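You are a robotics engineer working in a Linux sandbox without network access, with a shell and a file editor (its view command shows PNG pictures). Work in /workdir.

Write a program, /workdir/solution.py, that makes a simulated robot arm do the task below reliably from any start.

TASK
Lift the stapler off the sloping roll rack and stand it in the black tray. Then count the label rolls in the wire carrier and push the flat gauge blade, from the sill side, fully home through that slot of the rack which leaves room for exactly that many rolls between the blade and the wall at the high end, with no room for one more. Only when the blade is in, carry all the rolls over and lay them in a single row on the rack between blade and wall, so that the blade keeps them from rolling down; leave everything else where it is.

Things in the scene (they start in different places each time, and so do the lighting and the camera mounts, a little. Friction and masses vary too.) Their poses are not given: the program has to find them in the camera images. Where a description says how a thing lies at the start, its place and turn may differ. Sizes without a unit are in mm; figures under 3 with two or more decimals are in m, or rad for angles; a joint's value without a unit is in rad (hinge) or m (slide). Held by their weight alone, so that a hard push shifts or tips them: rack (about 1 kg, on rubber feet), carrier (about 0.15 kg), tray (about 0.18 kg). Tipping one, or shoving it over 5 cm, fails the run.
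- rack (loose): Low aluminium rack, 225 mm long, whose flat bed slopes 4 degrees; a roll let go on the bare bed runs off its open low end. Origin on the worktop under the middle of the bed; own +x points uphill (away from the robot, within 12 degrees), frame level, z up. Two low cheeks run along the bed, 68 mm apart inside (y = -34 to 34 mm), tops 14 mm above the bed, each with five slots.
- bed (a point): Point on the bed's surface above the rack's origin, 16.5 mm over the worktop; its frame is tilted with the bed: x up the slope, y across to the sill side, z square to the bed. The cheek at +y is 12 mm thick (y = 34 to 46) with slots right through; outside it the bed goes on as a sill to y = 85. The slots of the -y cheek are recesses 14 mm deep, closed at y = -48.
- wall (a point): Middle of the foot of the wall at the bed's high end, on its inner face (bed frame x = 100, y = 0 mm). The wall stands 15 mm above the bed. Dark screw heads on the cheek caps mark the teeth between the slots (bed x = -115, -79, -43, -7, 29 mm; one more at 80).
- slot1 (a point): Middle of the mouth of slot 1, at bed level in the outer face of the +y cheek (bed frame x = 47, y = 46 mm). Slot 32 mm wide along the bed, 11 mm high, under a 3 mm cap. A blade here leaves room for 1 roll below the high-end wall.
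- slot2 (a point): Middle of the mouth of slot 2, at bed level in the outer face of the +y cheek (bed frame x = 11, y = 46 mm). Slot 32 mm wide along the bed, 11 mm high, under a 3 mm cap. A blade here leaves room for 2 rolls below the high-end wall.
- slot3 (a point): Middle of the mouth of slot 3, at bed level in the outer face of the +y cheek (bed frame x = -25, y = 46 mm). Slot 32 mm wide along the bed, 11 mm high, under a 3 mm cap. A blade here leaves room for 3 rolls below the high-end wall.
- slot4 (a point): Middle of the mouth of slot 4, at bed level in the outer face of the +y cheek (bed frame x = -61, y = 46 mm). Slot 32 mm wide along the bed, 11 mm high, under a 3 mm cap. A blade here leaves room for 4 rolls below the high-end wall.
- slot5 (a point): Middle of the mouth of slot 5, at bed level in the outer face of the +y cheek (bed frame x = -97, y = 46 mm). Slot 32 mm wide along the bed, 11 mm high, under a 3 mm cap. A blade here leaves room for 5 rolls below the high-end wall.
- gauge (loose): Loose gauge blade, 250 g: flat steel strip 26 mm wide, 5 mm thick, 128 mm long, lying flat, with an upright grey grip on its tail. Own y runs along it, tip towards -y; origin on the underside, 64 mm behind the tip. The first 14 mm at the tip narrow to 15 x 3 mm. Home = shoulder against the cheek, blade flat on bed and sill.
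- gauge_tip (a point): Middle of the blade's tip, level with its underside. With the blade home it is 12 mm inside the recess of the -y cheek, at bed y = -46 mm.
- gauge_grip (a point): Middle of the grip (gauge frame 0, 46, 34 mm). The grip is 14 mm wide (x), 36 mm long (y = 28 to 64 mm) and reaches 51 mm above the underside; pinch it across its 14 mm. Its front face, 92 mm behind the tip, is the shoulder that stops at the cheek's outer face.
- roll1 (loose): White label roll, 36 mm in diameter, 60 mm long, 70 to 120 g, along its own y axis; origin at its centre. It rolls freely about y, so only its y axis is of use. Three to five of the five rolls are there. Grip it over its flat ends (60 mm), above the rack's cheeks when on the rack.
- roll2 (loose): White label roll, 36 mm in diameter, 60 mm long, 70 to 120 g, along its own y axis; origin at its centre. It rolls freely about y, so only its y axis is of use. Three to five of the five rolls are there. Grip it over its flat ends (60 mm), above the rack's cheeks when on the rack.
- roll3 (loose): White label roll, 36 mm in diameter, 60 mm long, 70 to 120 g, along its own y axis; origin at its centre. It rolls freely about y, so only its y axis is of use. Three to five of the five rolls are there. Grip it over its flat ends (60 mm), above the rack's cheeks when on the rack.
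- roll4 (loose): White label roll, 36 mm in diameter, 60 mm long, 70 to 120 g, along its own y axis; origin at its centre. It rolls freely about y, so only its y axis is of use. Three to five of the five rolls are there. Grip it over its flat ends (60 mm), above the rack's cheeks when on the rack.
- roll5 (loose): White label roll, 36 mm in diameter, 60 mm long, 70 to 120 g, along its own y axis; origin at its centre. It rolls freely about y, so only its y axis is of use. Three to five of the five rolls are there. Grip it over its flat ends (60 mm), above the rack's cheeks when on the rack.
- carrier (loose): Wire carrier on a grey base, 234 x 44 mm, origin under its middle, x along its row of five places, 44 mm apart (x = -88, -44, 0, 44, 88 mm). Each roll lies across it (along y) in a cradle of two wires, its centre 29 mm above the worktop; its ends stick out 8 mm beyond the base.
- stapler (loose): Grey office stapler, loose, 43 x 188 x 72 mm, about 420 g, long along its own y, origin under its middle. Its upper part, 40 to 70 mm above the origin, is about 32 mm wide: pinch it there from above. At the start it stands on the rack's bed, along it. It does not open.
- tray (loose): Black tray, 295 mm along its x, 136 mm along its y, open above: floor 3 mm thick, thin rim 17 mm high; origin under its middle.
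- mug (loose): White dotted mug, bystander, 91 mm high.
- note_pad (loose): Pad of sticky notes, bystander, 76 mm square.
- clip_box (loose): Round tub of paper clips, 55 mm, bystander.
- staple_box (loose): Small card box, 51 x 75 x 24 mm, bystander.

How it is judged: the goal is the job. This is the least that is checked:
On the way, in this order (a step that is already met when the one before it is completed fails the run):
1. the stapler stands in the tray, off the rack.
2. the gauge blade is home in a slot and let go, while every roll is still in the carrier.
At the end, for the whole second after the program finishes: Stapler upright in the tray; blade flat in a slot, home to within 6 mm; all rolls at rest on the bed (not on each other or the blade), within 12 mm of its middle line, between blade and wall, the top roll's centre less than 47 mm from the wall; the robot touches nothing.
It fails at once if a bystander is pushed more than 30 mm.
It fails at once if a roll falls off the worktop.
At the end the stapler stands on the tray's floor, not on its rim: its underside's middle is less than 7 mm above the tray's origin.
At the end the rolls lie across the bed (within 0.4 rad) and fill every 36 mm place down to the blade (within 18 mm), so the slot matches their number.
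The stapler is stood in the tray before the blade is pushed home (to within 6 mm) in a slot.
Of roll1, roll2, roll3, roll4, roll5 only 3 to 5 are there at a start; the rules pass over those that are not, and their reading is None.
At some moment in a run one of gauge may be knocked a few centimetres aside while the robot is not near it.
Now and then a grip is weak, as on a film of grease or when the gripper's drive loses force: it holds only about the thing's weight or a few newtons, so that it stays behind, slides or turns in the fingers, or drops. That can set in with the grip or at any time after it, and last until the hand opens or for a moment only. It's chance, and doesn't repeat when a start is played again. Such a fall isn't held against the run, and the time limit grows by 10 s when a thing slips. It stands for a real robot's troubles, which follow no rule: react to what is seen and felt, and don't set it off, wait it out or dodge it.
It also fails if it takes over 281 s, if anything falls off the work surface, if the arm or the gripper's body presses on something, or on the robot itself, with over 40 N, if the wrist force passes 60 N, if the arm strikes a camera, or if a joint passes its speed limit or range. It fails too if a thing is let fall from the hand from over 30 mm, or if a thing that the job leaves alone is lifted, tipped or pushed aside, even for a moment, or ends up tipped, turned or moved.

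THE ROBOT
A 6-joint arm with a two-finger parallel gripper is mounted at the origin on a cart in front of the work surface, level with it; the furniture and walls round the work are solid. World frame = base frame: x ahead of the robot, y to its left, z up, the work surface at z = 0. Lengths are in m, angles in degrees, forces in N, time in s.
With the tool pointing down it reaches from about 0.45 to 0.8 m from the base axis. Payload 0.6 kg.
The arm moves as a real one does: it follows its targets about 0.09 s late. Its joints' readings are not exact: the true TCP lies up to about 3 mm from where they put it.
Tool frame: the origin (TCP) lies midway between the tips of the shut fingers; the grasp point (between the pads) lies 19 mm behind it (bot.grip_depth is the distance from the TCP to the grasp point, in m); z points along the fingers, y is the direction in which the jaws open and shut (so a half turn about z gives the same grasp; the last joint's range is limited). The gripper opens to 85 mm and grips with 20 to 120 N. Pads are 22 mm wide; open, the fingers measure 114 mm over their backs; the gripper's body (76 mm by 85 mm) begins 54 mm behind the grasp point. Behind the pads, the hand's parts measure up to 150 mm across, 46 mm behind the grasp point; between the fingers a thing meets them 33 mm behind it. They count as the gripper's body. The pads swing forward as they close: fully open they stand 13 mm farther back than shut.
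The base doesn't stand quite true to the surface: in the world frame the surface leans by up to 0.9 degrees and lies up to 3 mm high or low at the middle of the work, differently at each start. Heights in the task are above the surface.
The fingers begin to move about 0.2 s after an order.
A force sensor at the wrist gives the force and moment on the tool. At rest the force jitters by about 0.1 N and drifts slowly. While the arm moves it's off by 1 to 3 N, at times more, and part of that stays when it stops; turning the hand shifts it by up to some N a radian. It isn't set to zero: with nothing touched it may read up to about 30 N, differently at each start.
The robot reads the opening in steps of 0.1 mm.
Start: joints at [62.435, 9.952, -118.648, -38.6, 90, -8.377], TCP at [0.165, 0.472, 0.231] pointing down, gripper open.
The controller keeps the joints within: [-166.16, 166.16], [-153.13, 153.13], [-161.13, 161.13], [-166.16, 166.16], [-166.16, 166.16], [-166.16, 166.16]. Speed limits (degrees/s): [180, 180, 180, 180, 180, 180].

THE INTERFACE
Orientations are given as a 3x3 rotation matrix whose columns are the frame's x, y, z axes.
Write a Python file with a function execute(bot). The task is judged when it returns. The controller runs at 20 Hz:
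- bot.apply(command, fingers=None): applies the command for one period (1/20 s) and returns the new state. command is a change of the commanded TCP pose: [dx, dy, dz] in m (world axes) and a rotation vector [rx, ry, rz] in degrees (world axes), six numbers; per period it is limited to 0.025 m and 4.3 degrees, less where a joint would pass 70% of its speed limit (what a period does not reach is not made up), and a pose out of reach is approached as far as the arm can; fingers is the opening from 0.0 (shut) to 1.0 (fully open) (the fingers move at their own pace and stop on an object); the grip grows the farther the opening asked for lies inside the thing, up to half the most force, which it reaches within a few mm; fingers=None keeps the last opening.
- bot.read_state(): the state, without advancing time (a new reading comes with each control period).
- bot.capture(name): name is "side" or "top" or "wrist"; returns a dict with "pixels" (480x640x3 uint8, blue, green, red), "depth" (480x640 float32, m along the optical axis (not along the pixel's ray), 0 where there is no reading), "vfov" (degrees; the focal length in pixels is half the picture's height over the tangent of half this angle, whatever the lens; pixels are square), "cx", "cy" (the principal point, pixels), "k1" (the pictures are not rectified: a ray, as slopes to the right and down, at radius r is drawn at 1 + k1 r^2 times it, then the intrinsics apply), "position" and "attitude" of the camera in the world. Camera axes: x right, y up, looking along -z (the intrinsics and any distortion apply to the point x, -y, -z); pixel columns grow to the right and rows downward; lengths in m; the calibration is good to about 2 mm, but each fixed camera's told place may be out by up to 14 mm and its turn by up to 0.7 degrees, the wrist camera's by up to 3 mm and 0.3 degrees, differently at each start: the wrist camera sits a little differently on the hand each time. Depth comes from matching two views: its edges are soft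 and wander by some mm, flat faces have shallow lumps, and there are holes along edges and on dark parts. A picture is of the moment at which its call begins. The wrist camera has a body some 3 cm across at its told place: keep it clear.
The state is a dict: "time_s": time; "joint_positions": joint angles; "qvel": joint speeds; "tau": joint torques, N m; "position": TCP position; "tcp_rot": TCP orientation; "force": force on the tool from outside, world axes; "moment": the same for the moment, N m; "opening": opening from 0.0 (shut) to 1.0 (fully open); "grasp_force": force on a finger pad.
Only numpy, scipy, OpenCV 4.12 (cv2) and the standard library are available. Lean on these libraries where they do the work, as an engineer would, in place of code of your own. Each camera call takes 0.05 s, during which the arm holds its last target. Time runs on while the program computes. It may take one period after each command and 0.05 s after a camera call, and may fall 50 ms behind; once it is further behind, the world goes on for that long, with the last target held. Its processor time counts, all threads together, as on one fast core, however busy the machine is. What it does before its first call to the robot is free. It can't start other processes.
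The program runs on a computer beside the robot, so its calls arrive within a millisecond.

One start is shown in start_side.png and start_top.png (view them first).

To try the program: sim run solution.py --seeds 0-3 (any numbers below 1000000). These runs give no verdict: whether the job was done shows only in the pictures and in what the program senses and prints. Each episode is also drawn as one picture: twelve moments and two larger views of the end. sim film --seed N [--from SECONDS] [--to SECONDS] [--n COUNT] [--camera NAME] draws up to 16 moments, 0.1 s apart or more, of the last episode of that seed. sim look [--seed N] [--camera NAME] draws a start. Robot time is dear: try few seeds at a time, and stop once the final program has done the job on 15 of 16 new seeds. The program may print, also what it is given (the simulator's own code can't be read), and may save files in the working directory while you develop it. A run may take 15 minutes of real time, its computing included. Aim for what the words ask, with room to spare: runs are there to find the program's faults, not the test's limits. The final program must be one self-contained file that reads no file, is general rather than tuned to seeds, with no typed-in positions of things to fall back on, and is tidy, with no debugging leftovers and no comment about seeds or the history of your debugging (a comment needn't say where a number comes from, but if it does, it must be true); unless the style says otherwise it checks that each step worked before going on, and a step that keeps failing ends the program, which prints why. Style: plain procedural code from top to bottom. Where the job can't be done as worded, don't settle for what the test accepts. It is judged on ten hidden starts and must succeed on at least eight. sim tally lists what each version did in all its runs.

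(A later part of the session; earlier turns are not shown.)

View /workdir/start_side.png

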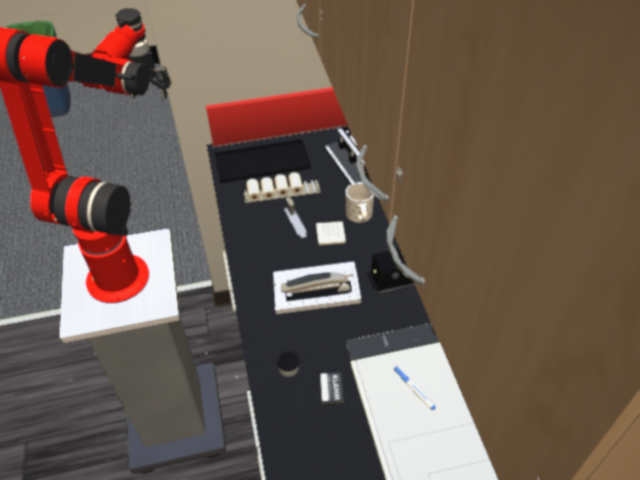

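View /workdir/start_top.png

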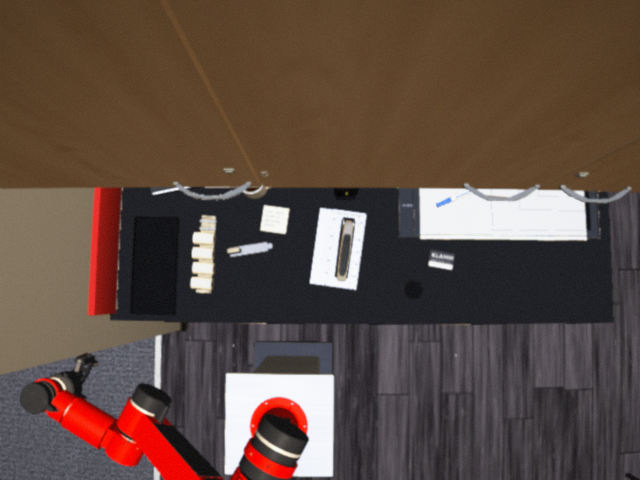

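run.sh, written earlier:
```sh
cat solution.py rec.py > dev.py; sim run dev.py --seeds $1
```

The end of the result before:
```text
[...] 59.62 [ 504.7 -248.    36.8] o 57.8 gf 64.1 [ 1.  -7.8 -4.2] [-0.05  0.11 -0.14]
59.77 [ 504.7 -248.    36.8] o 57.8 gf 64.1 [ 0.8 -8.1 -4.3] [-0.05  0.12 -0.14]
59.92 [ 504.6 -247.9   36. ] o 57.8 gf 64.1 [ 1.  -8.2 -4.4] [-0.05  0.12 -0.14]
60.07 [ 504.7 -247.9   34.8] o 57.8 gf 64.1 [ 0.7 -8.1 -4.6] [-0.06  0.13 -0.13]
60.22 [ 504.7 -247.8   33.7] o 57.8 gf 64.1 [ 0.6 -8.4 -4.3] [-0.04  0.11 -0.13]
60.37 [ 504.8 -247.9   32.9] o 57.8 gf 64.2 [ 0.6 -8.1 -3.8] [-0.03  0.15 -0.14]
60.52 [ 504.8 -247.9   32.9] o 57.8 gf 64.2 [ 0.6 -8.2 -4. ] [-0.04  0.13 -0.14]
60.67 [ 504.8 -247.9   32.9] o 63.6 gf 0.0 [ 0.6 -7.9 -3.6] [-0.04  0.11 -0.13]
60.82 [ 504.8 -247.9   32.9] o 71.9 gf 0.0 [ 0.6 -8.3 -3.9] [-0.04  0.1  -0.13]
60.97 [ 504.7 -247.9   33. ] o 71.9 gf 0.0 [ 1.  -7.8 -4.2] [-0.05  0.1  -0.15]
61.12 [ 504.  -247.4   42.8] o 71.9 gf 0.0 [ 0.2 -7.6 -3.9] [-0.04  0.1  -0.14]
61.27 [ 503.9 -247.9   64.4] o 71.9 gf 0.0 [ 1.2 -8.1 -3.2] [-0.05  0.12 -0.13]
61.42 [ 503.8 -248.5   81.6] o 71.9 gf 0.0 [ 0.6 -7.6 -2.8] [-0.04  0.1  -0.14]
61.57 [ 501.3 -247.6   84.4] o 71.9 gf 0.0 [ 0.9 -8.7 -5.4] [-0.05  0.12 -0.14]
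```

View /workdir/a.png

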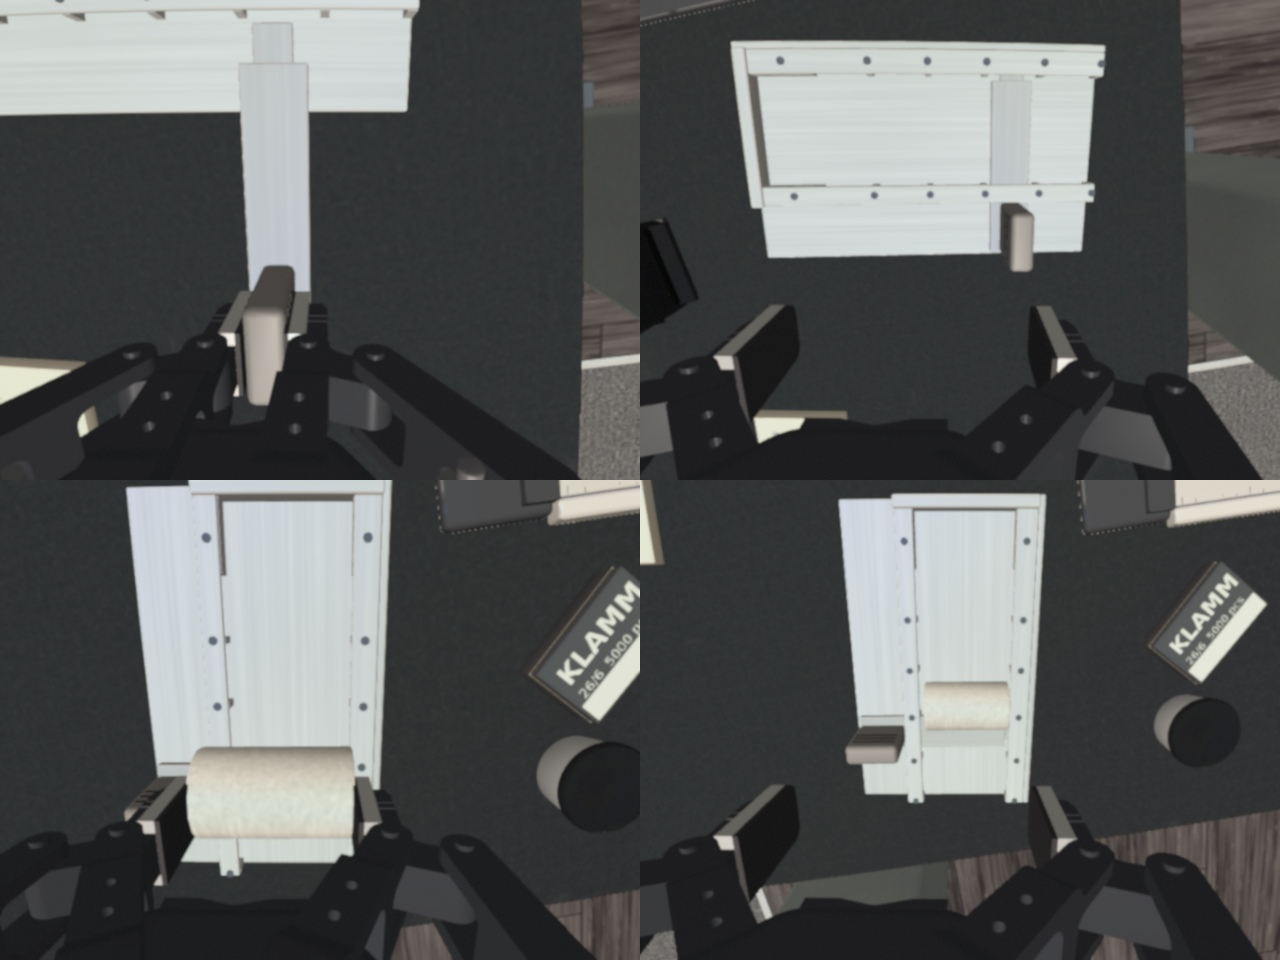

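```bash
cd /workdir; python3 - <<'E'
s=open('solution.py').read()
s+='''
def execute(bot):
    leave_start(bot)
    move(bot, frame((0.40,-0.04,0.15), turn("z",-80)@DOWN))
    for x in (0.39,0.37,0.36,0.35,0.34,0.33,0.32):
        if x==0.39: move(bot, frame((x,-0.04,0.04), turn("z",-80)@DOWN))
        move(bot, frame((x,-0.04,0.03), turn("z",-80)@DOWN),0.02); s=hold(bot,0.3)[-1]
        print(x,s['position'].round(4),s['joint_positions'].round(),s['tau'].round(1),s['force'].round(1))
'''
open('reach.py','w').write(s)
from lib import *
for t,a in (('23438464',14.4),('23432605',14.2),('23448977',14.5),('23438464',32.9)):
    d=load(t); 
    f=lambda a,b:np.mean([np.r_[s['force'],s['moment']] for p,_,s in d['log'] if a<s['time_s']<b],0)
    print((f(a+.8,a+1.1)-f(a-1,a-.5)).round(3), (f(a-.15,a)-f(a-1,a-.5)).round(3))
E
sim run reach.py --seeds 2
```

```text
[-0.257 -0.327 -3.636 -0.04   0.08  -0.005] [ 0.254  0.723  1.92   0.077 -0.082  0.02 ]
[-1.400e-01 -6.580e-01 -3.752e+00 -5.900e-02  7.400e-02 -2.000e-03] [-6.200e-02  2.390e-01  2.698e+00  9.000e-03  1.000e-03  3.000e-03]
[ 3.310e-01 -3.300e-01 -4.726e+00 -6.300e-02  7.900e-02 -4.000e-03] [-0.725  1.209  4.446  0.102  0.114  0.085]
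[-3.730e-01  3.230e-01 -2.641e+00  1.420e-01  1.000e-02  1.000e-03] [ 0.14  -0.161 -0.17   0.007 -0.037  0.01 ]
seed 2: ran (15.4 s, 0.05 s of it while the program computed)
  peaks (forces smoothed over 0.04 s; joint_speed as a share of its limit): {'wrist_N': 1.27, 'joint_speed': 0.45}
  printed:
    0.39 [ 0.3901 -0.04    0.0301] [ -16.   46. -150. -107.   90.   63.] [ -1.5 -21.6   1.9  -5.5   0.2  -0.2] [ -0.5  -3.3 -12.1]
    0.37 [ 0.3701 -0.04    0.0301] [ -17.   49. -154. -113.   90.   63.] [ -1.6 -20.3  -1.9  -5.5   0.2  -0.2] [ -0.5  -3.2 -12.2]
    0.36 [ 0.3601 -0.04    0.0301] [ -18.   50. -156. -117.   90.   62.] [ -1.5 -20.5  -2.9  -5.5   0.2  -0.2] [ -0.7  -3.1 -12.2]
    0.35 [ 0.3502 -0.04    0.0301] [ -18.   52. -158. -121.   90.   62.] [ -1.5 -20.4  -3.8  -5.5   0.2  -0.2] [ -0.6  -3.1 -12. ]
    0.34 [ 0.3401 -0.04    0.03  ] [ -19.   55. -160. -125.   90.   61.] [ -1.5 -20.4  -4.8  -5.5   0.2  -0.2] [ -0.6  -3.2 -12.1]
    0.33 [ 0.3384 -0.0415  0.0288] [ -19.   56. -161. -127.   90.   61.] [ -1.6 -19.8 -20.3  -5.6  -0.2  -0.2] [ -0.4  -3.3 -12.3]
    0.32 [ 0.3371 -0.0426  0.0266] [ -19.   57. -161. -128.   90.   61.] [ -1.5 -20.  -30.6  -5.5  -0.2  -0.2] [ -0.4  -3.2 -12.1]
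seed 2 drawn, picture: /workdir/pics/film_19_2.png
1 run
```

```bash
cd /workdir; python3 - <<'E'
from lib import *
import re
for f in sorted(glob.glob('data/r_*.txt')):
    t=f[7:-4]; d=load(t)
    L=open(f).read().split('\n'); l=[x for x in L if 'feel' in x and '0.0070 2.5' in x][0]; print(l)
    a,b=map(float,l.split()[0].split('-'))
    g=lambda a,b:np.mean([np.r_[s['force'],s['moment']] for p,_,s in d['log'] if a<s['time_s']<b],0)
    D=g(a-0.8,a+.3)-g(b+.4,b+1.2); print(D.round(3), 'x off mm',-D[4]/D[2]*1000)
trace(d,b-.4,b+.7)
E
```

```text
20.26-21.56 #6 feel( <[492.4 385.1  32.3] y-0.0 p-0.6> 0.0070 2.5000) -> True left[ 0.4 -0.3 -9.2]
[-2.510e-01 -1.900e-01 -3.387e+00 -1.000e-03  8.000e-03  1.000e-03] x off mm 2.4815061366674342
19.93-21.23 #6 feel( <[468.5 377.1  34.1] y-0.0 p-0.8> 0.0070 2.5000) -> True left[ 0.3 -0.2 -9. ]
[-1.930e-01 -1.780e-01 -3.554e+00  3.000e-03  1.000e-02 -0.000e+00] x off mm 2.902541736410126
Traceback (most recent call last):
  File "<stdin>", line 5, in <module>
IndexError: list index out of range
```

```bash
cd /workdir; grep -A4 -m1 carry_over data/r_2343846*.txt data/r_23448977.txt | cut -c1-200;  python3 - <<'E'
from lib import *
d=load('23438464'); trace(d,18.6,21,2)
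d=load('23432605'); trace(d,20.9,22)
E
```

```text
data/r_23438464.txt:15.13-18.33 #6 carry_over( <[483.4 348.8  43. ] y-2.0 p0.1>) -> True
data/r_23438464.txt-18.93-19.73 #6 feel( <[483.4 348.8  49. ] y-2.0 p0.1> 0.0200 3) -> True left[ 0.8 -0.5 -8.7]
data/r_23438464.txt-22.33-22.33 #7 find_stapler() -> <[480.4 348.   77.9] y-2.8 p0.2>
data/r_23438464.txt-22.33-22.33 #7 stapler_in_tray(<[480.4 348.   77.9] y-2.8 p0.2>) -> True
data/r_23438464.txt-24.83-24.91 #8 find_rolls() -> [<[445.  215.5  31.8] y-6.4 p0.1>,<[488.1 215.1  32. ] y-5.1 p0.1>,<[531.9 207.7  32. ] y-3.4 p0.1>,<[575.3 199.8  32.1] y-5.1 p0.1>] bed[]
--
data/r_23448977.txt:15.23-18.13 #6 carry_over( <[471.5 324.9  40.1] y-0.0 p0.7>) -> True
data/r_23448977.txt-18.78-19.93 #6 feel( <[471.5 324.9  46.1] y-0.0 p0.7> 0.0200 3) -> False left[0. 0. 0.]
data/r_23448977.txt-19.93-21.28 #6 feel( <[471.5 324.9  32.1] y-0.0 p0.7> 0.0070 2.5000) -> True left[ 0.8 -0.4 -8.9]
data/r_23448977.txt-23.93-23.93 #7 find_stapler() -> <[468.7 324.4  74.2] y-1.2 p0.8>
data/r_23448977.txt-23.93-23.93 #7 stapler_in_tray(<[468.7 324.4  74.2] y-1.2 p0.8>) -> True
18.63 [484.5 349.1  90.7] o 30.2 gf 63.1 [ -0.1  -2.9 -15.6] [ 0.21 -0.04 -0.  ]
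18.73 [483.5 348.6  79.7] o 30.2 gf 63.1 [  0.   -2.8 -16.4] [ 0.19  0.01 -0.01]
18.83 [483.1 348.3  69.9] o 30.2 gf 63.1 [  0.1  -3.2 -16.8] [ 0.18  0.   -0.01]
18.93 [483.  348.3  63.8] o 30.2 gf 63.1 [ -0.4  -3.2 -16.7] [ 0.2  -0.01 -0.  ]
19.03 [483.2 348.5  62.4] o 30.2 gf 63.1 [ -0.8  -3.2 -16.6] [ 0.19  0.01 -0.  ]
19.13 [483.8 348.9  63.2] o 30.2 gf 63.1 [ -0.2  -2.9 -15.6] [ 0.21 -0.05 -0.01]
19.23 [483.4 348.7  62.7] o 30.2 gf 63.1 [ -0.6  -3.5 -16.5] [ 0.18  0.01 -0.  ]
19.33 [483.9 349.   63.2] o 30.2 gf 63.1 [ -0.5  -3.4 -15.8] [ 0.18 -0.01 -0.01]
19.43 [483.9 349.1  61.8] o 30.2 gf 63.1 [ -0.6  -3.1 -16.1] [ 0.2  -0.01  0.01]
19.53 [483.6 348.9  59.3] o 30.2 gf 63.1 [ -0.3  -3.3 -16.3] [ 0.2  -0.01 -0.  ]
19.63 [483.6 348.9  57.3] o 30.2 gf 63.2 [ -0.8  -3.6 -15.3] [ 0.17  0.04 -0.  ]
19.73 [484.6 349.5  57.2] o 30.2 gf 64.1 [-3.2 -4.7 -6.5] [-0.17  0.54 -0.03]
19.83 [484.3 349.2  57.2] o 30.2 gf 63.3 [ -0.1  -3.2 -14. ] [ 0.28 -0.18  0.01]
19.93 [484.1 349.1  57.2] o 30.2 gf 63.3 [  0.1  -3.1 -14.2] [ 0.29 -0.21  0.01]
20.03 [484.2 349.3  57.6] o 43.4 gf 0.0 [ -0.6  -3.2 -11.7] [ 0.2  -0.03 -0.  ]
20.13 [484.5 349.4  58. ] o 54.8 gf 0.0 [ -0.5  -3.2 -12.3] [ 0.19 -0.02 -0.  ]
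20.23 [484.4 349.3  57.9] o 54.9 gf 0.0 [ -0.4  -3.  -12.4] [ 0.2  -0.02  0.01]
20.33 [484.3 349.3  57.9] o 54.9 gf 0.0 [ -0.4  -3.4 -12.2] [ 0.2  -0.04  0.  ]
20.43 [483.6 348.8  59.2] o 54.9 gf 0.0 [ -0.6  -3.4 -13.2] [ 0.18 -0.02 -0.  ]
20.53 [483.6 348.9  68. ] o 54.9 gf 0.0 [ -0.3  -3.  -13.5] [ 0.19 -0.03 -0.  ]
20.63 [484.  349.1  82.1] o 54.9 gf 0.0 [ -0.6  -2.2 -12.3] [ 0.2  -0.03  0.  ]
20.73 [484.5 349.4  96.6] o 54.9 gf 0.0 [ -0.5  -2.9 -12. ] [ 0.2  -0.01 -0.01]
20.83 [485.  349.7 106.9] o 54.9 gf 0.0 [ -0.8  -3.2 -11.4] [ 0.2  -0.02  0.  ]
20.93 [484.3 349.3 109.3] o 54.9 gf 0.0 [  0.   -3.1 -11.9] [ 0.2  -0.04 -0.  ]
20.93 [468.4 377.   43.7] o 31.0 gf 59.3 [ 0.8 -8.2 -7.3] [-0.04  0.07 -0.12]
20.98 [468.4 376.9  43.3] o 31.0 gf 59.3 [ 0.7 -8.  -7.1] [-0.03  0.05 -0.12]
21.03 [468.4 376.9  43. ] o 31.0 gf 59.3 [ 0.5 -8.  -7. ] [-0.04  0.05 -0.12]
21.08 [468.5 377.   42.8] o 31.0 gf 59.4 [ 0.4 -8.1 -6.5] [-0.05  0.03 -0.12]
21.13 [468.7 377.1  42.6] o 31.0 gf 59.5 [ 0.3 -8.1 -5.4] [-0.09  0.07 -0.13]
21.18 [469.  377.3  42.6] o 31.0 gf 59.6 [ 0.1 -8.5 -4.6] [-0.14  0.13 -0.12]
21.23 [469.2 377.4  42.6] o 31.0 gf 59.7 [-0.  -8.3 -3.3] [-0.17  0.18 -0.14]
21.28 [469.2 377.4  42.6] o 31.0 gf 59.6 [ 0.6 -8.3 -4.6] [-0.11  0.1  -0.13]
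21.33 [469.1 377.4  42.6] o 31.0 gf 59.5 [ 1.1 -7.7 -5.8] [ 0.02 -0.04 -0.12]
21.38 [469.  377.3  42.6] o 31.0 gf 59.5 [ 1.  -8.1 -6. ] [-0.   -0.06 -0.11]
21.43 [469.  377.3  42.6] o 31.0 gf 59.4 [ 0.7 -7.8 -5.8] [ 0.01 -0.04 -0.11]
21.48 [469.  377.3  42.8] o 36.9 gf 0.0 [ 0.5 -8.2 -4.4] [-0.06  0.07 -0.12]
21.53 [469.6 377.7  43.6] o 44.2 gf 0.0 [ 0.4 -7.8 -3.1] [-0.03  0.03 -0.12]
21.58 [469.8 377.8  43.9] o 51.6 gf 0.0 [ 1.  -7.9 -3.4] [-0.03  0.04 -0.13]
21.63 [469.6 377.7  43.8] o 54.9 gf 0.0 [ 1.  -8.2 -3.4] [-0.05  0.05 -0.12]
21.68 [469.5 377.7  43.7] o 54.9 gf 0.0 [ 0.9 -7.9 -3.5] [-0.04  0.05 -0.12]
21.73 [469.5 377.7  43.7] o 54.9 gf 0.0 [ 0.9 -8.2 -3.4] [-0.04  0.05 -0.13]
21.78 [469.5 377.6  43.7] o 54.9 gf 0.0 [ 0.8 -7.9 -3.7] [-0.04  0.04 -0.12]
21.83 [469.5 377.6  43.6] o 54.9 gf 0.0 [ 0.8 -8.  -3.3] [-0.02  0.04 -0.12]
21.88 [469.2 377.4  43.7] o 54.9 gf 0.0 [ 0.7 -8.  -4. ] [-0.03  0.04 -0.12]
21.93 [468.8 377.1  44.9] o 54.9 gf 0.0 [ 0.8 -7.9 -5. ] [-0.04  0.05 -0.13]
21.98 [468.7 377.1  48.3] o 54.9 gf 0.0 [ 0.4 -8.3 -4.6] [-0.03  0.04 -0.13]
```

```bash
cd /workdir; python3 - <<'E'
from lib import *
d=load('23438464'); trace(d,14.2,18.6,3)
s=open('solution.py').read()
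def rep(a,b,n=1):
    global s
    assert s.count(a)==n,(a,s.count(a)); s=s.replace(a,b)
def block(a,b,new):
    global s
    i=s.index(a); j=s.index(b,i); s=s[:i]+new+s[j:]
rep('TRIES = 6\n','TRIES = 6\nLEAST_REACH = 0.35                  # nearer to its base the arm folds onto itself\n')
rep('''    last = hand["pose"]
    spin''','''    last, pose = hand["pose"], pose.copy()
    pose[:2, 3] *= max(1, LEAST_REACH / np.linalg.norm(pose[:2, 3]))
    spin''')
rep('''    tool = tool_pose(bot)
    fingers =''','''    tool = tool_pose(bot)
    if np.abs(tool - hand["pose"]).max() > 0.005:
        hand["pose"] = tool                 # the controller fell short of the target
    fingers =''')
rep('''            poses = [frame(grip - GRIP_HEIGHT * up, axes(way, up)) for way in (along, -along)]
''','''            run = (crest - grip) @ along
            flat = np.abs(run) < 0.013
            slope = np.polyfit(run[flat], (crest[flat] - grip) @ up, 1)[0]
            if abs(slope) > 0.05:           # propped up on something
                up = (up - slope * along) / np.hypot(1, slope)
            poses = [frame(grip - GRIP_HEIGHT * up, axes(way, up)) for way in (along, -along)]
''')
rep('''            crest = points[heights > top - 0.004]''','''            crest = points[heights > top - 0.006]''')
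rep('''                                     & (np.abs(z - BLADE_THICKNESS) < 0.002)))''','''                                     & (np.abs(z - BLADE_THICKNESS) < 0.0025)))''')
rep("for level in (0.044, 0.054, 0.062):","for level in (0.043, 0.050, 0.057, 0.064, 0.071):")
block('def carry_to(','def clear_height','''def carry_to(bot, goal, speed):
    """Move with a load. Stops and returns False if the load is lost or runs into something."""
    rest = bot.read_state()["force"]
    for pose in glide(goal, speed):
        state = command(bot, pose)
        if np.linalg.norm(state["force"] - rest) > 14:
            command(bot, frame(state["position"], pose[:3, :3]))
            return False
        if not holding(bot):
            return False
    return True


''')
rep('''    """Open to width and draw the fingers straight back."""
''','''    """Open to width and draw the fingers straight back."""
''')
rep('''def release(bot, width):''','''def set_down(bot):
    """Lower whatever is still in the fingers until it rests on something."""
    if holding(bot):
        feel(bot, raised(hand["pose"], 0.008 - hand["pose"][2, 3]), 0.015, 2)


def release(bot, width):''')
rep("reach, hang = 0.034, 0.036 ","reach, hang = 0.038, 0.033 ")
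rep('''            and carry_over(bot, goal) and carry_to(bot, raised(goal, 0.020), 0.1)):
        return False
    if not feel(bot, raised(goal, 0.006), 0.02, 3):
        feel(bot, raised(goal, -0.008), 0.007, 2.5)
''','''            and carry_over(bot, goal)):
        set_down(bot)
        return False
    if not feel(bot, raised(goal, 0.006), 0.025, 3):
        feel(bot, raised(goal, -0.008), 0.007, 2.5)
''')
rep('''            and gauge[:3, 0] @ scene["bed"][:3, 1] < -0.99)''','''            and gauge[:3, 0] @ scene["bed"][:3, 1] < -0.98)''')
block('def push_home','def seat_gauge','''def push_home(bot, goal):
    """Slide the held blade to the tool pose goal and on until its shoulder is felt.
    Returns False if it jams on the way."""
    if feel(bot, goal @ frame((-0.005, 0, 0)), 0.035, 5):
        return False
    feel(bot, goal @ frame((0.004, 0, 0)), 0.005, 1.5)
    feel(bot, hand["pose"] @ frame((0, 0, 0.002)), 0.005, 1.5)
    return holding(bot)


def slot_pose(count, short, height):
    """The gauge's frame when it is `short` of home in its slot and `height` over the bed."""
    return scene["bed"] @ frame((slot_x(count), HOME_Y + short, height), turn("z", -90))


def reseat_gauge(bot, gauge, count):
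    """One try at pushing on a blade whose tip is in a slot already."""
    x, y, z = local(scene["bed"], gauge[:3, 3])
    if abs(x - slot_x(count)) > 0.025:
        raise Failure("the blade is in the wrong slot")
    short = y - HOME_Y
    if short < 0.04:                        # this deep, the slot keeps it straight and flat
        gauge = slot_pose(count, short, 0) @ frame((0, x - slot_x(count), 0))
    if not grasp(bot, gauge @ GAUGE_GRIP, 0.014, 0.024):
        return False
    return (not feel(bot, slot_pose(count, short, 0.0015) @ GAUGE_GRIP, 0.008, 8)
            and push_home(bot, slot_pose(count, 0, 0.0015) @ GAUGE_GRIP))


def park_gauge(bot):
    """Lay a blade that is still held flat on the worktop beside the sill."""
    spot = (scene["bed"] @ (0, 0.21, 0, 1))[:2]
    goal = frame((*spot, 0.065), turn("z", heading(scene["bed"]) - 90) @ DOWN)
    if holding(bot):
        carry_to(bot, raised(hand["pose"], goal[2, 3] - hand["pose"][2, 3]), 0.08)
        carry_to(bot, goal, 0.1)
        set_down(bot)


def insert_gauge(bot, gauge, count):
    """One try at picking the gauge up and pushing it home. Returns whether it went all the way."""
    entry, home = slot_pose(count, 0.102, 0.0025), slot_pose(count, 0, 0.0025)
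    if not grasp(bot, gauge @ GAUGE_GRIP, 0.014, 0.024):
        return False
    if not (lift(bot, entry @ GAUGE_GRIP, GAUGE_OUTLINE, (-0.028, 0.028, 0.018), GAUGE_GRIP[2, 3])
            and held_gauge(bot) is not None):
        set_down(bot)
        return False
    in_hand = held_gauge(bot) if carry_over(bot, entry @ GAUGE_GRIP) else None
    if in_hand is not None:
        grip = np.linalg.inv(in_hand)
        if (carry_to(bot, raised(entry @ grip, 0.008), 0.1)
                and not feel(bot, entry @ grip, 0.015, 3)):
            if push_home(bot, home @ grip):
                return True
            if local(home @ grip, hand["pose"][:3, 3])[0] > -0.035:
                return False                # far enough in to be let go
            feel(bot, entry @ grip, 0.035, 8)
    park_gauge(bot)
    return False


''')
rep('''            if not insert_gauge(bot, gauge, count):
''','''            tip = (gauge @ (GRIP_TO_TIP, 0, 0, 1))[:3]
            _, tip_y, tip_z = local(scene["bed"], tip)
            in_slot = over_rack(tip) and tip_y < CHEEK_Y and tip_z < 0.008
            if not (reseat_gauge if in_slot else insert_gauge)(bot, gauge, count):
''')
rep('''DOWN = turn("x", 180)
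''','''DOWN = turn("x", 180)
GAUGE_GRIP = frame((0.002, 0, 0.017), DOWN)     # the tool in the frame that find_gauge gives
''')
rep("    return frame((-0.002, 0, plane[2] + BLADE_THICKNESS), axes((1, 0, 0), (plane[0], 0, -1)))",
"""    return frame((-GAUGE_GRIP[0, 3], 0, plane[2] + BLADE_THICKNESS),
                 axes((1, 0, 0), (plane[0], 0, -1)))""")
rep('''            and carry_over(bot, place)):
        return False
''','''            and carry_over(bot, place)):
        set_down(bot)
        return False
''')
rep('''    if not carry_to(bot, goal @ frame((0, 0, -0.030)), 0.12):
        return False
''','''    if not carry_to(bot, goal @ frame((0, 0, -0.030)), 0.12):
        set_down(bot)
        return False
''')
open('solution.py','w').write(s)
E
sed -i 's/clear_height.\.split/clear_height set_down park_gauge reseat_gauge push_home hand_clearance'"'"'.split/' rec.py; mkdir -p old; mv data/r_* old/; bash run.sh 5-8
```

```text
14.23 [ 477.4 -253.3   51.1] o 31.7 gf 31.4 [-4.8 -0.9 -4.1] [0.71 0.59 0.21]
14.38 [ 477.5 -253.4   51.3] o 31.1 gf 59.6 [ -0.2  -2.9 -11.4] [ 0.27 -0.06  0.03]
14.53 [ 477.2 -253.3   51.1] o 32.1 gf 11.3 [ -0.3  -3.1 -13.9] [ 0.22 -0.07  0.03]
14.68 [ 476.8 -253.    57.4] o 32.1 gf 8.2 [ -0.3  -3.  -13.3] [ 0.24 -0.02  0.03]
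14.83 [ 475.9 -252.6   71.2] o 30.2 gf 63.1 [ -1.4  -3.1 -16.9] [0.21 0.17 0.01]
14.98 [ 475.9 -252.6   87.8] o 30.2 gf 63.1 [ -1.4  -3.6 -15.7] [0.2  0.09 0.01]
15.13 [ 476.4 -253.    98.9] o 30.2 gf 63.1 [ -0.6  -3.4 -15. ] [0.2  0.08 0.01]
15.28 [ 476.5 -252.7  100.5] o 30.2 gf 63.1 [ -1.1  -3.6 -16.2] [0.15 0.14 0.  ]
15.43 [ 476.8 -246.3  100.2] o 30.2 gf 63.1 [ -0.7  -3.8 -16. ] [ 0.16  0.09 -0.01]
15.58 [ 477.2 -233.6  100.7] o 30.2 gf 63.1 [ -0.6  -3.7 -16.1] [0.16 0.09 0.  ]
15.73 [ 477.6 -214.8  100.9] o 30.2 gf 63.1 [ -0.2  -3.3 -15.3] [0.16 0.08 0.  ]
15.88 [ 478.  -190.3  101.1] o 30.2 gf 63.1 [ -0.3  -3.5 -15.8] [ 0.16  0.08 -0.01]
16.03 [ 478.4 -160.8  101.2] o 30.2 gf 63.1 [ -0.2  -4.5 -15.9] [0.16 0.07 0.  ]
16.18 [ 478.8 -126.7  101.3] o 30.2 gf 63.1 [ -1.1  -3.5 -16.4] [ 0.18  0.08 -0.  ]
16.33 [479.3 -88.9 101.4] o 30.2 gf 63.1 [  0.3  -3.5 -15.3] [0.18 0.06 0.  ]
16.48 [479.7 -48.  101.5] o 30.2 gf 63.1 [ -0.6  -4.2 -16.2] [0.2  0.04 0.01]
16.63 [480.5  -5.2 102. ] o 30.2 gf 63.1 [ -0.7  -2.9 -15.7] [ 0.18 -0.02 -0.01]
16.78 [480.8  38.3 102.3] o 30.2 gf 63.3 [ -1.1  -4.9 -13.7] [ 0.08 -0.05  0.01]
16.93 [481.4  82.8 102.9] o 30.2 gf 63.3 [ -0.8  -5.1 -13.3] [-0.    0.07  0.01]
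17.08 [480.6 126.7 101.8] o 30.2 gf 63.1 [ -0.4  -1.6 -16.2] [0.21 0.05 0.  ]
17.23 [481.  168.6 101.9] o 30.2 gf 63.1 [  0.   -2.2 -16.4] [ 0.22  0.01 -0.01]
17.38 [481.1 207.7 101.6] o 30.2 gf 63.1 [ -0.9  -2.  -15.9] [ 0.21  0.03 -0.  ]
17.53 [481.3 243.3 101.3] o 30.2 gf 63.1 [ -0.1  -2.5 -15.9] [0.22 0.01 0.01]
17.68 [481.4 274.6 101.1] o 30.2 gf 63.1 [ -0.9  -3.4 -16.7] [0.24 0.02 0.  ]
17.83 [481.5 301.2 100.8] o 30.2 gf 63.1 [ -0.2  -2.4 -16.1] [ 0.24 -0.   -0.01]
17.98 [481.5 322.3 100.5] o 30.2 gf 63.1 [ -0.9  -2.7 -15.8] [0.24 0.01 0.01]
18.13 [482.5 337.3 100.6] o 30.2 gf 63.1 [ -0.3  -2.6 -16.1] [ 0.25 -0.01 -0.  ]
18.28 [483.  346.  100.7] o 30.2 gf 63.1 [ -0.4  -2.7 -16. ] [ 0.25 -0.    0.  ]
18.43 [483.4 348.6 100.6] o 30.2 gf 63.1 [ -0.4  -3.1 -15.4] [ 0.23 -0.02  0.01]
18.58 [484.5 349.1  94.9] o 30.2 gf 63.1 [ -0.3  -2.7 -15.3] [ 0.22 -0.03  0.01]
seed 5: ran (111.98 s, 1.53 s of it while the program computed)
  peaks (forces smoothed over 0.04 s; joint_speed as a share of its limit): {'wrist_N': 5.33, 'joint_speed': 0.41}
  printed:
    The stapler stands in the tray.
    The blade is home in slot 4.
    All rolls lie between blade and wall.
    tag 23735856 camera err 0.0013372390988814296
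seed 6: ran (146.92 s, 1.82 s of it while the program computed)
  peaks (forces smoothed over 0.04 s; joint_speed as a share of its limit): {'wrist_N': 5.88, 'joint_speed': 0.41}
  printed:
    The stapler stands in the tray.
    The blade is home in slot 5.
    The roll was not held; looking for it again.
    The roll was not held; looking for it again.
    All rolls lie between blade and wall.
    tag 23805407 camera err 0.001318264045603393
seed 7: ran (103.47 s, 1.52 s of it while the program computed)
  peaks (forces smoothed over 0.04 s; joint_speed as a share of its limit): {'wrist_N': 6.58, 'joint_speed': 0.41}
  printed:
    The stapler was not held; looking for it again.
    The stapler stands in the tray.
    The blade is home in slot 3.
    All rolls lie between blade and wall.
    tag 23755424 camera err -0.00042565014253311126
seed 8: ran (98.09 s, 1.04 s of it while the program computed)
  peaks (forces smoothed over 0.04 s; joint_speed as a share of its limit): {'wrist_N': 5.51, 'joint_speed': 0.41}
  printed:
    The stapler stands in the tray.
    The blade is home in slot 3.
    All rolls lie between blade and wall.
    tag 23722188 camera err -0.00046546062589227367
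seed 5 drawn, picture: /workdir/pics/film_23_5.png
seed 6 drawn, picture: /workdir/pics/film_23_6.png
seed 7 drawn, picture: /workdir/pics/film_23_7.png
seed 8 drawn, picture: /workdir/pics/film_23_8.png
4 run
```

```bash
cd /workdir; cut -c1-220 data/r_23805407.txt | sed -n '/push_home/,$p' | grep -v "find_bed\|clear_h\|hand_cl"; sed -n 11,40p data/r_23755424.txt | cut -c1-200; cat > slips.py <<'E'
from lib import *
import sys
for t in sys.argv[1:] or [f[7:-4] for f in sorted(glob.glob('data/r_*.pkl'))]:
    d=load(t); L=d['log']; i=0; out=[]
    T=np.array([s['time_s'] for p,f,s in L]); O=np.array([s['opening']*85 for p,f,s in L]); G=np.array([s['grasp_force'] for p,f,s in L]); F=np.array([f*85 for p,f,s in L])
    cut=np.r_[0,np.where(np.diff(F)!=0)[0]+1,len(F)]
    for a,b in zip(cut[:-1],cut[1:]):
        if G[a:b].max()>3 and (abs(F[a]-17)<.1 or abs(F[a]-45)<.1 or F[a]==0) and T[a]>5:
            k=a+11; out.append('%.1f-%.1f o %.1f..%.1f g %.0f..%.0f'%(T[k],T[b-1],O[k:b].min(),O[k:b].max(),G[k:b].min(),G[k:b].max()))
    print(t,' | '.join(out))
E
python3 slips.py
```

```text
39.68-45.18 #13 push_home( <[ 397.7 -186.    37.6] y-92.6 p-0.1>) -> True
47.93-47.93 #14 find_gauge() -> <[ 400.4 -183.6   17.5] y-90.4 p0.1> bed<[-95.7  64.5   0. ] y-87.8 p0.0>
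50.63-50.70 #15 find_gauge() -> <[ 399.2 -183.5   17.8] y-92.6 p0.2> bed<[-96.3  64.2  -0.1] y-90.0 p-0.0>
50.70-50.70 #15 find_rolls() -> [] bed[]
53.45-53.52 #16 find_rolls() -> [<[409.8 206.9  37.6] y-2.4 p-0.6>,<[453.6 209.4  37.2] y-1.4 p-0.6>,<[497.5 206.7  36.6] y-1.3 p-0.6>] bed[]
54.47-56.07 #16 feel( <[409.8 206.9  34.6] y-2.4 p-0.6> 0.0400 6) -> False left[0. 0. 0.]
53.52-56.52 #16 grasp( <[409.8 206.9  34.6] y-2.4 p-0.6> 0.0600 0.0160) -> True open 57.7 f 63
56.52-56.92 #16 lift( <[ 425.7 -248.8   37.8] y-2.6 p3.3> (-0.024, 0.024, 0.05) (-0.024, 0.024, 0.038) 0.0180) -> False
56.92-56.92 #16 set_down() -> None
61.22-61.22 #17 find_gauge() -> <[ 399.3 -183.    17.7] y-95.5 p-0.1> bed<[-96.4  64.6  -0.3] y-92.9 p0.0>
61.22-61.29 #17 find_rolls() -> [] bed[]
64.04-64.11 #18 find_rolls() -> [<[409.9 206.2  37.6] y-3.1 p-0.6>,<[453.8 209.5  37.2] y-2.3 p-0.6>,<[497.7 206.8  36.6] y-1.4 p-0.6>] bed[]
65.06-66.66 #18 feel( <[409.9 206.2  34.6] y-3.1 p-0.6> 0.0400 6) -> False left[0. 0. 0.]
64.11-67.11 #18 grasp( <[409.9 206.2  34.6] y-3.1 p-0.6> 0.0600 0.0160) -> True open 57.7 f 63
67.11-68.01 #18 lift( <[ 425.7 -248.9   37.8] y-2.6 p3.3> (-0.024, 0.024, 0.05) (-0.024, 0.024, 0.038) 0.0180) -> True
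68.01-70.41 #18 carry_over( <[ 425.7 -248.9   37.8] y-2.6 p3.3>) -> True
70.41-70.66 #19 held_roll() -> [ 0.2  0.  -1.5]
71.16-72.51 #19 feel( <[ 425.5 -248.8   39.3] y-2.6 p3.3> 0.0300 3) -> False left[0. 0. 0.]
72.51-73.56 #19 feel( <[ 425.7 -248.9   35.3] y-2.6 p3.3> 0.0070 1.5000) -> False left[0. 0. 0.]
76.06-76.06 #20 find_gauge() -> <[ 399.4 -182.7   17.7] y-92.1 p-0.1> bed<[-96.3  64.8  -0.3] y-89.5 p0.0>
76.06-76.14 #20 find_rolls() -> [<[ 421.  -250.2   37.3] y-2.3 p-0.8>] bed[[-70.5  -1.5  17.9]]
78.89-78.97 #21 find_rolls() -> [<[454.7 208.4  37.1] y-2.3 p-0.6>,<[497.9 206.3  36.7] y-1.6 p-0.6>,<[541.3 201.5  36.1] y-2.4 p-0.6>] bed[]
79.97-81.57 #21 feel( <[454.7 208.4  34.1] y-2.3 p-0.6> 0.0400 6) -> False left[0. 0. 0.]
78.97-82.02 #21 grasp( <[454.7 208.4  34.1] y-2.3 p-0.6> 0.0600 0.0160) -> True open 57.7 f 63
82.02-82.67 #21 lift( <[ 461.9 -250.5   39.8] y-2.6 p3.3> (-0.024, 0.024, 0.05) (-0.024, 0.024, 0.038) 0.0180) -> True
82.67-85.12 #21 carry_over( <[ 461.9 -250.5   39.8] y-2.6 p3.3>) -> True
85.12-85.37 #22 held_roll() -> [-0.1  0.  -1.8]
85.67-87.02 #22 feel( <[ 462.  -250.5   41. ] y-2.6 p3.3> 0.0300 3) -> False left[0. 0. 0.]
87.02-88.07 #22 feel( <[ 462.2 -250.5   37. ] y-2.6 p3.3> 0.0070 1.5000) -> False left[0. 0. 0.]
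90.47-90.52 #23 find_gauge() -> <[ 399.8 -183.    17.6] y-89.0 p0.2> bed<[-95.8  64.6  -0.4] y-86.4 p-0.0>
90.52-90.58 #23 find_rolls() -> [<[ 421.  -250.1   37.2] y-2.5 p-0.8>,<[ 456.5 -251.    39.3] y-2.6 p-0.8>] bed[[-70.5  -1.4  17.8],[-35.   -0.7  17.8]]
93.28-93.38 #24 find_rolls() -> [<[498.6 205.6  36.6] y-2.5 p-0.6>,<[541.7 201.1  36.2] y-0.9 p-0.6>,<[585.9 202.1  35.7] y-2.1 p-0.6>] bed[]
94.38-95.98 #24 feel( <[498.6 205.6  33.6] y-2.5 p-0.6> 0.0400 6) -> False left[0. 0. 0.]
93.38-96.43 #24 grasp( <[498.6 205.6  33.6] y-2.5 p-0.6> 0.0600 0.0160) -> True open 57.7 f 64
96.43-97.08 #24 lift( <[ 497.5 -252.1   41.8] y-2.6 p3.3> (-0.024, 0.024, 0.05) (-0.024, 0.024, 0.038) 0.0180) -> True
97.08-99.48 #24 carry_over( <[ 497.5 -252.1   41.8] y-2.6 p3.3>) -> True
99.48-99.73 #25 held_roll() -> [ 0.  0. -2.]
100.03-101.38 #25 feel( <[ 497.4 -252.1   42.9] y-2.6 p3.3> 0.0300 3) -> False left[0. 0. 0.]
101.38-102.38 #25 feel( <[ 497.6 -252.1   38.9] y-2.6 p3.3> 0.0070 1.5000) -> True left[ 0.1 -0.  -0.8]
104.83-104.83 #26 find_gauge() -> <[ 399.9 -182.9   17.7] y-92.1 p0.1> bed<[-95.8  64.8  -0.1] y-89.6 p-0.0>
104.83-104.91 #26 find_rolls() -> [<[ 421.  -249.6   37.2] y-1.5 p-0.8>,<[ 456.6 -251.2   39.3] y-4.2 p-0.8>,<[ 491.9 -252.4   41.3] y-2.5 p-0.8>] bed[[-70.6  -0.9  17.8],[-34.9  -0.9  17.8],[ 0.4 -0.6 17.8]]
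107.61-107.68 #27 find_rolls() -> [<[542.7 200.5  36.1] y-2.0 p-0.7>,<[586.2 202.1  35.8] y-1.8 p-0.7>] bed[]
108.68-110.28 #27 feel( <[542.6 200.5  33.1] y-2.0 p-0.7> 0.0400 6) -> False left[0. 0. 0.]
107.68-110.73 #27 grasp( <[542.6 200.5  33.1] y-2.0 p-0.7> 0.0600 0.0160) -> True open 57.7 f 64
110.73-111.13 #27 lift( <[ 532.8 -253.7   43.9] y-2.6 p3.3> (-0.024, 0.024, 0.05) (-0.024, 0.024, 0.038) 0.0180) -> False
111.13-111.13 #27 set_down() -> None
115.43-115.43 #28 find_gauge() -> <[ 399.4 -183.3   17.8] y-96.2 p-0.2> bed<[-96.2  64.3  -0.2] y-93.6 p0.0>
115.43-115.50 #28 find_rolls() -> [<[ 421.3 -249.7   37.2] y-0.7 p-0.8>,<[ 456.5 -251.1   39.4] y-3.4 p-0.8>,<[ 492.2 -252.4   41.4] y-2.4 p-0.8>] bed[[-70.3  -1.1  17.8],[-34.9  -0.9  17.9],[ 0.8 -0.5 17.8]]
118.20-118.25 #29 find_rolls() -> [<[543.2 199.8  36.1] y-2.5 p-0.7>,<[586.6 202.3  35.7] y-0.8 p-0.7>] bed[]
119.25-120.85 #29 feel( <[543.1 199.8  33.1] y-2.5 p-0.7> 0.0400 6) -> False left[0. 0. 0.]
118.25-121.30 #29 grasp( <[543.1 199.8  33.1] y-2.5 p-0.7> 0.0600 0.0160) -> True open 57.7 f 64
121.30-122.00 #29 lift( <[ 533.1 -253.7   43.8] y-2.6 p3.2> (-0.024, 0.024, 0.05) (-0.024, 0.024, 0.038) 0.0180) -> True
122.00-124.40 #29 carry_over( <[ 533.1 -253.7   43.8] y-2.6 p3.2>) -> True
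124.40-124.65 #30 held_roll() -> [-0.2  0.  -2. ]
124.95-126.30 #30 feel( <[ 533.3 -253.7   44.8] y-2.6 p3.2> 0.0300 3) -> False left[0. 0. 0.]
126.30-127.35 #30 feel( <[ 533.5 -253.7   40.8] y-2.6 p3.2> 0.0070 1.5000) -> True left[ 0.4  0.1 -0.9]
129.95-129.95 #31 find_gauge() -> <[ 399.3 -182.9   17.8] y-91.8 p0.1> bed<[-96.3  64.6  -0.1] y-89.2 p0.0>
129.95-130.03 #31 find_rolls() -> [<[ 421.  -250.    37.3] y-1.6 p-0.8>,<[ 456.4 -251.    39.3] y-2.6 p-0.8>,<[ 492.4 -252.6   41.4] y-1.3 p-0.8>,<[ 528.1 -253.9   43.5] y-2.5 p-0.8>] bed[[-70.5  -1.4  17.9],[-35.   -0.8
132.78-132.84 #32 find_rolls() -> [<[587.6 201.7  35.7] y-2.2 p-0.7>] bed[]
133.84-135.44 #32 feel( <[587.5 201.7  32.7] y-2.2 p-0.7> 0.0400 6) -> False left[0. 0. 0.]
132.84-135.89 #32 grasp( <[587.5 201.7  32.7] y-2.2 p-0.7> 0.0600 0.0160) -> True open 57.7 f 64
135.89-136.59 #32 lift( <[ 568.6 -255.3   46. ] y-2.6 p3.4> (-0.024, 0.024, 0.05) (-0.024, 0.024, 0.038) 0.0180) -> True
136.59-138.99 #32 carry_over( <[ 568.6 -255.3   46. ] y-2.6 p3.4>) -> True
138.99-139.24 #33 held_roll() -> [-0.2  0.  -2.1]
139.49-140.84 #33 feel( <[ 568.7 -255.3   46.9] y-2.6 p3.4> 0.0300 3) -> False left[0. 0. 0.]
140.84-141.84 #33 feel( <[ 568.9 -255.3   42.9] y-2.6 p3.4> 0.0070 1.5000) -> True left[ 0.2  0.  -0.9]
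144.54-144.54 #34 find_gauge() -> <[ 399.6 -183.2   17.7] y-93.4 p-0.1> bed<[-95.9  64.4  -0.1] y-90.9 p0.0>
144.54-144.62 #34 find_rolls() -> [<[ 420.8 -249.5   37.3] y-1.5 p-0.8>,<[ 456.8 -251.    39.3] y-2.5 p-0.8>,<[ 492.4 -252.3   41.3] y-2.1 p-0.8>,<[ 528.3 -254.    43.4] y-2.4 p-0.8>,<[ 563.5 -255.    45.4] y-2.4 p-0.8>]
11.43-11.43 #6 find_stapler() -> <[ 507.1 -177.5   88.7] y-5.1 p4.0>
11.43-11.43 #6 stapler_in_tray(<[ 507.1 -177.5   88.7] y-5.1 p4.0>) -> False
12.47-14.07 #6 feel( <[ 509.8 -177.5   50.8] y-5.1 p4.0> 0.0400 6) -> False left[0. 0. 0.]
11.43-14.72 #6 grasp( <[ 509.8 -177.5   50.8] y-5.1 p4.0> 0.0320 0.0350) -> True open 31.1 f 59
14.72-14.72 #6 clear_height(<[479.9 324.7  43.8] y-0.0 p0.2> (-0.105, 0.105, 0.04) 0.0330) -> 0.1025
14.72-15.22 #6 lift( <[479.9 324.7  43.8] y-0.0 p0.2> (-0.105, 0.105, 0.04) (-0.105, 0.105, 0.03) 0.0330) -> False
15.22-15.22 #6 set_down() -> None
17.57-17.57 #7 find_stapler() -> <[ 501.1 -177.9   88.3] y-5.3 p4.0>
17.57-17.57 #7 stapler_in_tray(<[ 501.1 -177.9   88.3] y-5.3 p4.0>) -> False
18.68-20.27 #7 feel( <[ 503.8 -177.8   50.4] y-5.3 p4.0> 0.0400 6) -> False left[0. 0. 0.]
17.57-20.93 #7 grasp( <[ 503.8 -177.8   50.4] y-5.3 p4.0> 0.0320 0.0350) -> True open 31.1 f 60
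20.93-20.93 #7 clear_height(<[479.9 324.7  43.8] y-0.0 p0.2> (-0.105, 0.105, 0.04) 0.0330) -> 0.0991
20.93-21.57 #7 lift( <[479.9 324.7  43.8] y-0.0 p0.2> (-0.105, 0.105, 0.04) (-0.105, 0.105, 0.03) 0.0330) -> True
21.57-24.23 #7 carry_over( <[479.9 324.7  43.8] y-0.0 p0.2>) -> True
24.23-26.68 #7 feel( <[479.9 324.7  49.8] y-0.0 p0.2> 0.0250 3) -> False left[0. 0. 0.]
26.68-28.07 #7 feel( <[479.9 324.7  35.8] y-0.0 p0.2> 0.0070 2.5000) -> True left[ 0.6 -0.3 -8.4]
30.73-30.73 #8 find_stapler() -> <[476.6 324.   81.3] y0.6 p0.3>
30.73-30.73 #8 stapler_in_tray(<[476.6 324.   81.3] y0.6 p0.3>) -> True
33.17-33.23 #9 find_rolls() -> [<[416.2 114.5  33.7] y4.6 p0.5>,<[459.3 116.8  34.1] y4.6 p0.5>,<[546.5 128.5  34.9] y3.5 p0.5>] bed[]
35.18-35.18 #10 find_bed() -> <[ 519.6 -177.4   18.6] y-5.9 p4.4>
35.18-35.18 #10 find_gauge() -> None
36.98-37.04 #11 find_gauge() -> None
39.49-39.49 #12 find_gauge() -> None
40.89-40.89 #13 find_gauge() -> <[548.7  77.8   5.6] y-111.6 p-0.6> bed<[  1.5 256.6 -16.9] y-105.7 p1.4>
43.34-43.34 #14 find_gauge() -> None
44.39-45.99 #14 feel( <[547.9  75.8  22.5] y-111.6 p-0.6> 0.0400 6) -> False left[0. 0. 0.]
43.34-46.54 #14 grasp( <[547.9  75.8  22.5] y-111.6 p-0.6> 0.0140 0.0240) -> True open 13.1 f 62
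46.54-46.54 #14 clear_height(<[510.1 -11.8  38.5] y-95.9 p-0.8> (-0.028, 0.12, 0.028) 0.0170) -> 0.0813
46.54-47.34 #14 lift( <[510.1 -11.8  38.5] y-95.9 p-0.8> (-0.028, 0.12, 0.028) (-0.028, 0.028, 0.018) 0.0170) -> True
47.34-47.59 #15 held_gauge() -> <[-2.   0.  18.8] y0.0 p3.7>
23722188 14.1-21.9 o 31.2..31.2 g 59..60 | 36.4-45.6 o 13.1..13.1 g 61..61 | 56.9-63.2 o 57.5..59.4 g 7..66 | 71.8-78.2 o 57.8..57.8 g 64..64 | 86.9-93.0 o 58.0..58.0 g 64..65
23735856 14.5-22.4 o 31.1..31.1 g 59..60 | 36.4-45.0 o 13.1..13.1 g 60..61 | 56.6-63.0 o 58.0..58.0 g 64..64 | 71.5-77.4 o 57.4..59.4 g 8..64 | 86.1-92.0 o 58.0..58.0 g 64..64 | 100.8-106.8 o 58.0..58.0 g 64..64
23755424 14.7-15.2 o 17.7..31.1 g 0..60 | 20.9-28.1 o 31.1..31.1 g 59..60 | 46.6-56.0 o 13.1..13.1 g 59..62 | 66.4-72.0 o 57.8..57.8 g 64..64 | 79.7-85.2 o 57.8..57.8 g 64..64 | 93.1-98.3 o 57.8..57.8 g 64..64
23805407 14.3-22.2 o 31.1..31.1 g 59..59 | 36.3-45.2 o 13.1..13.1 g 61..61 | 56.7-56.9 o 49.7..59.6 g 0..10 | 67.3-73.6 o 57.7..57.7 g 64..64 | 82.2-88.1 o 57.7..57.7 g 64..64 | 96.6-102.4 o 57.7..57.7 g 64..64 | 110.9-111.1 o 46.6..59.6 g 0..34 | 121.5-127.3 o 57.7..57.7 g 64..64 | 136.0-141.8 o 57.7..57.7 g 64..64
```

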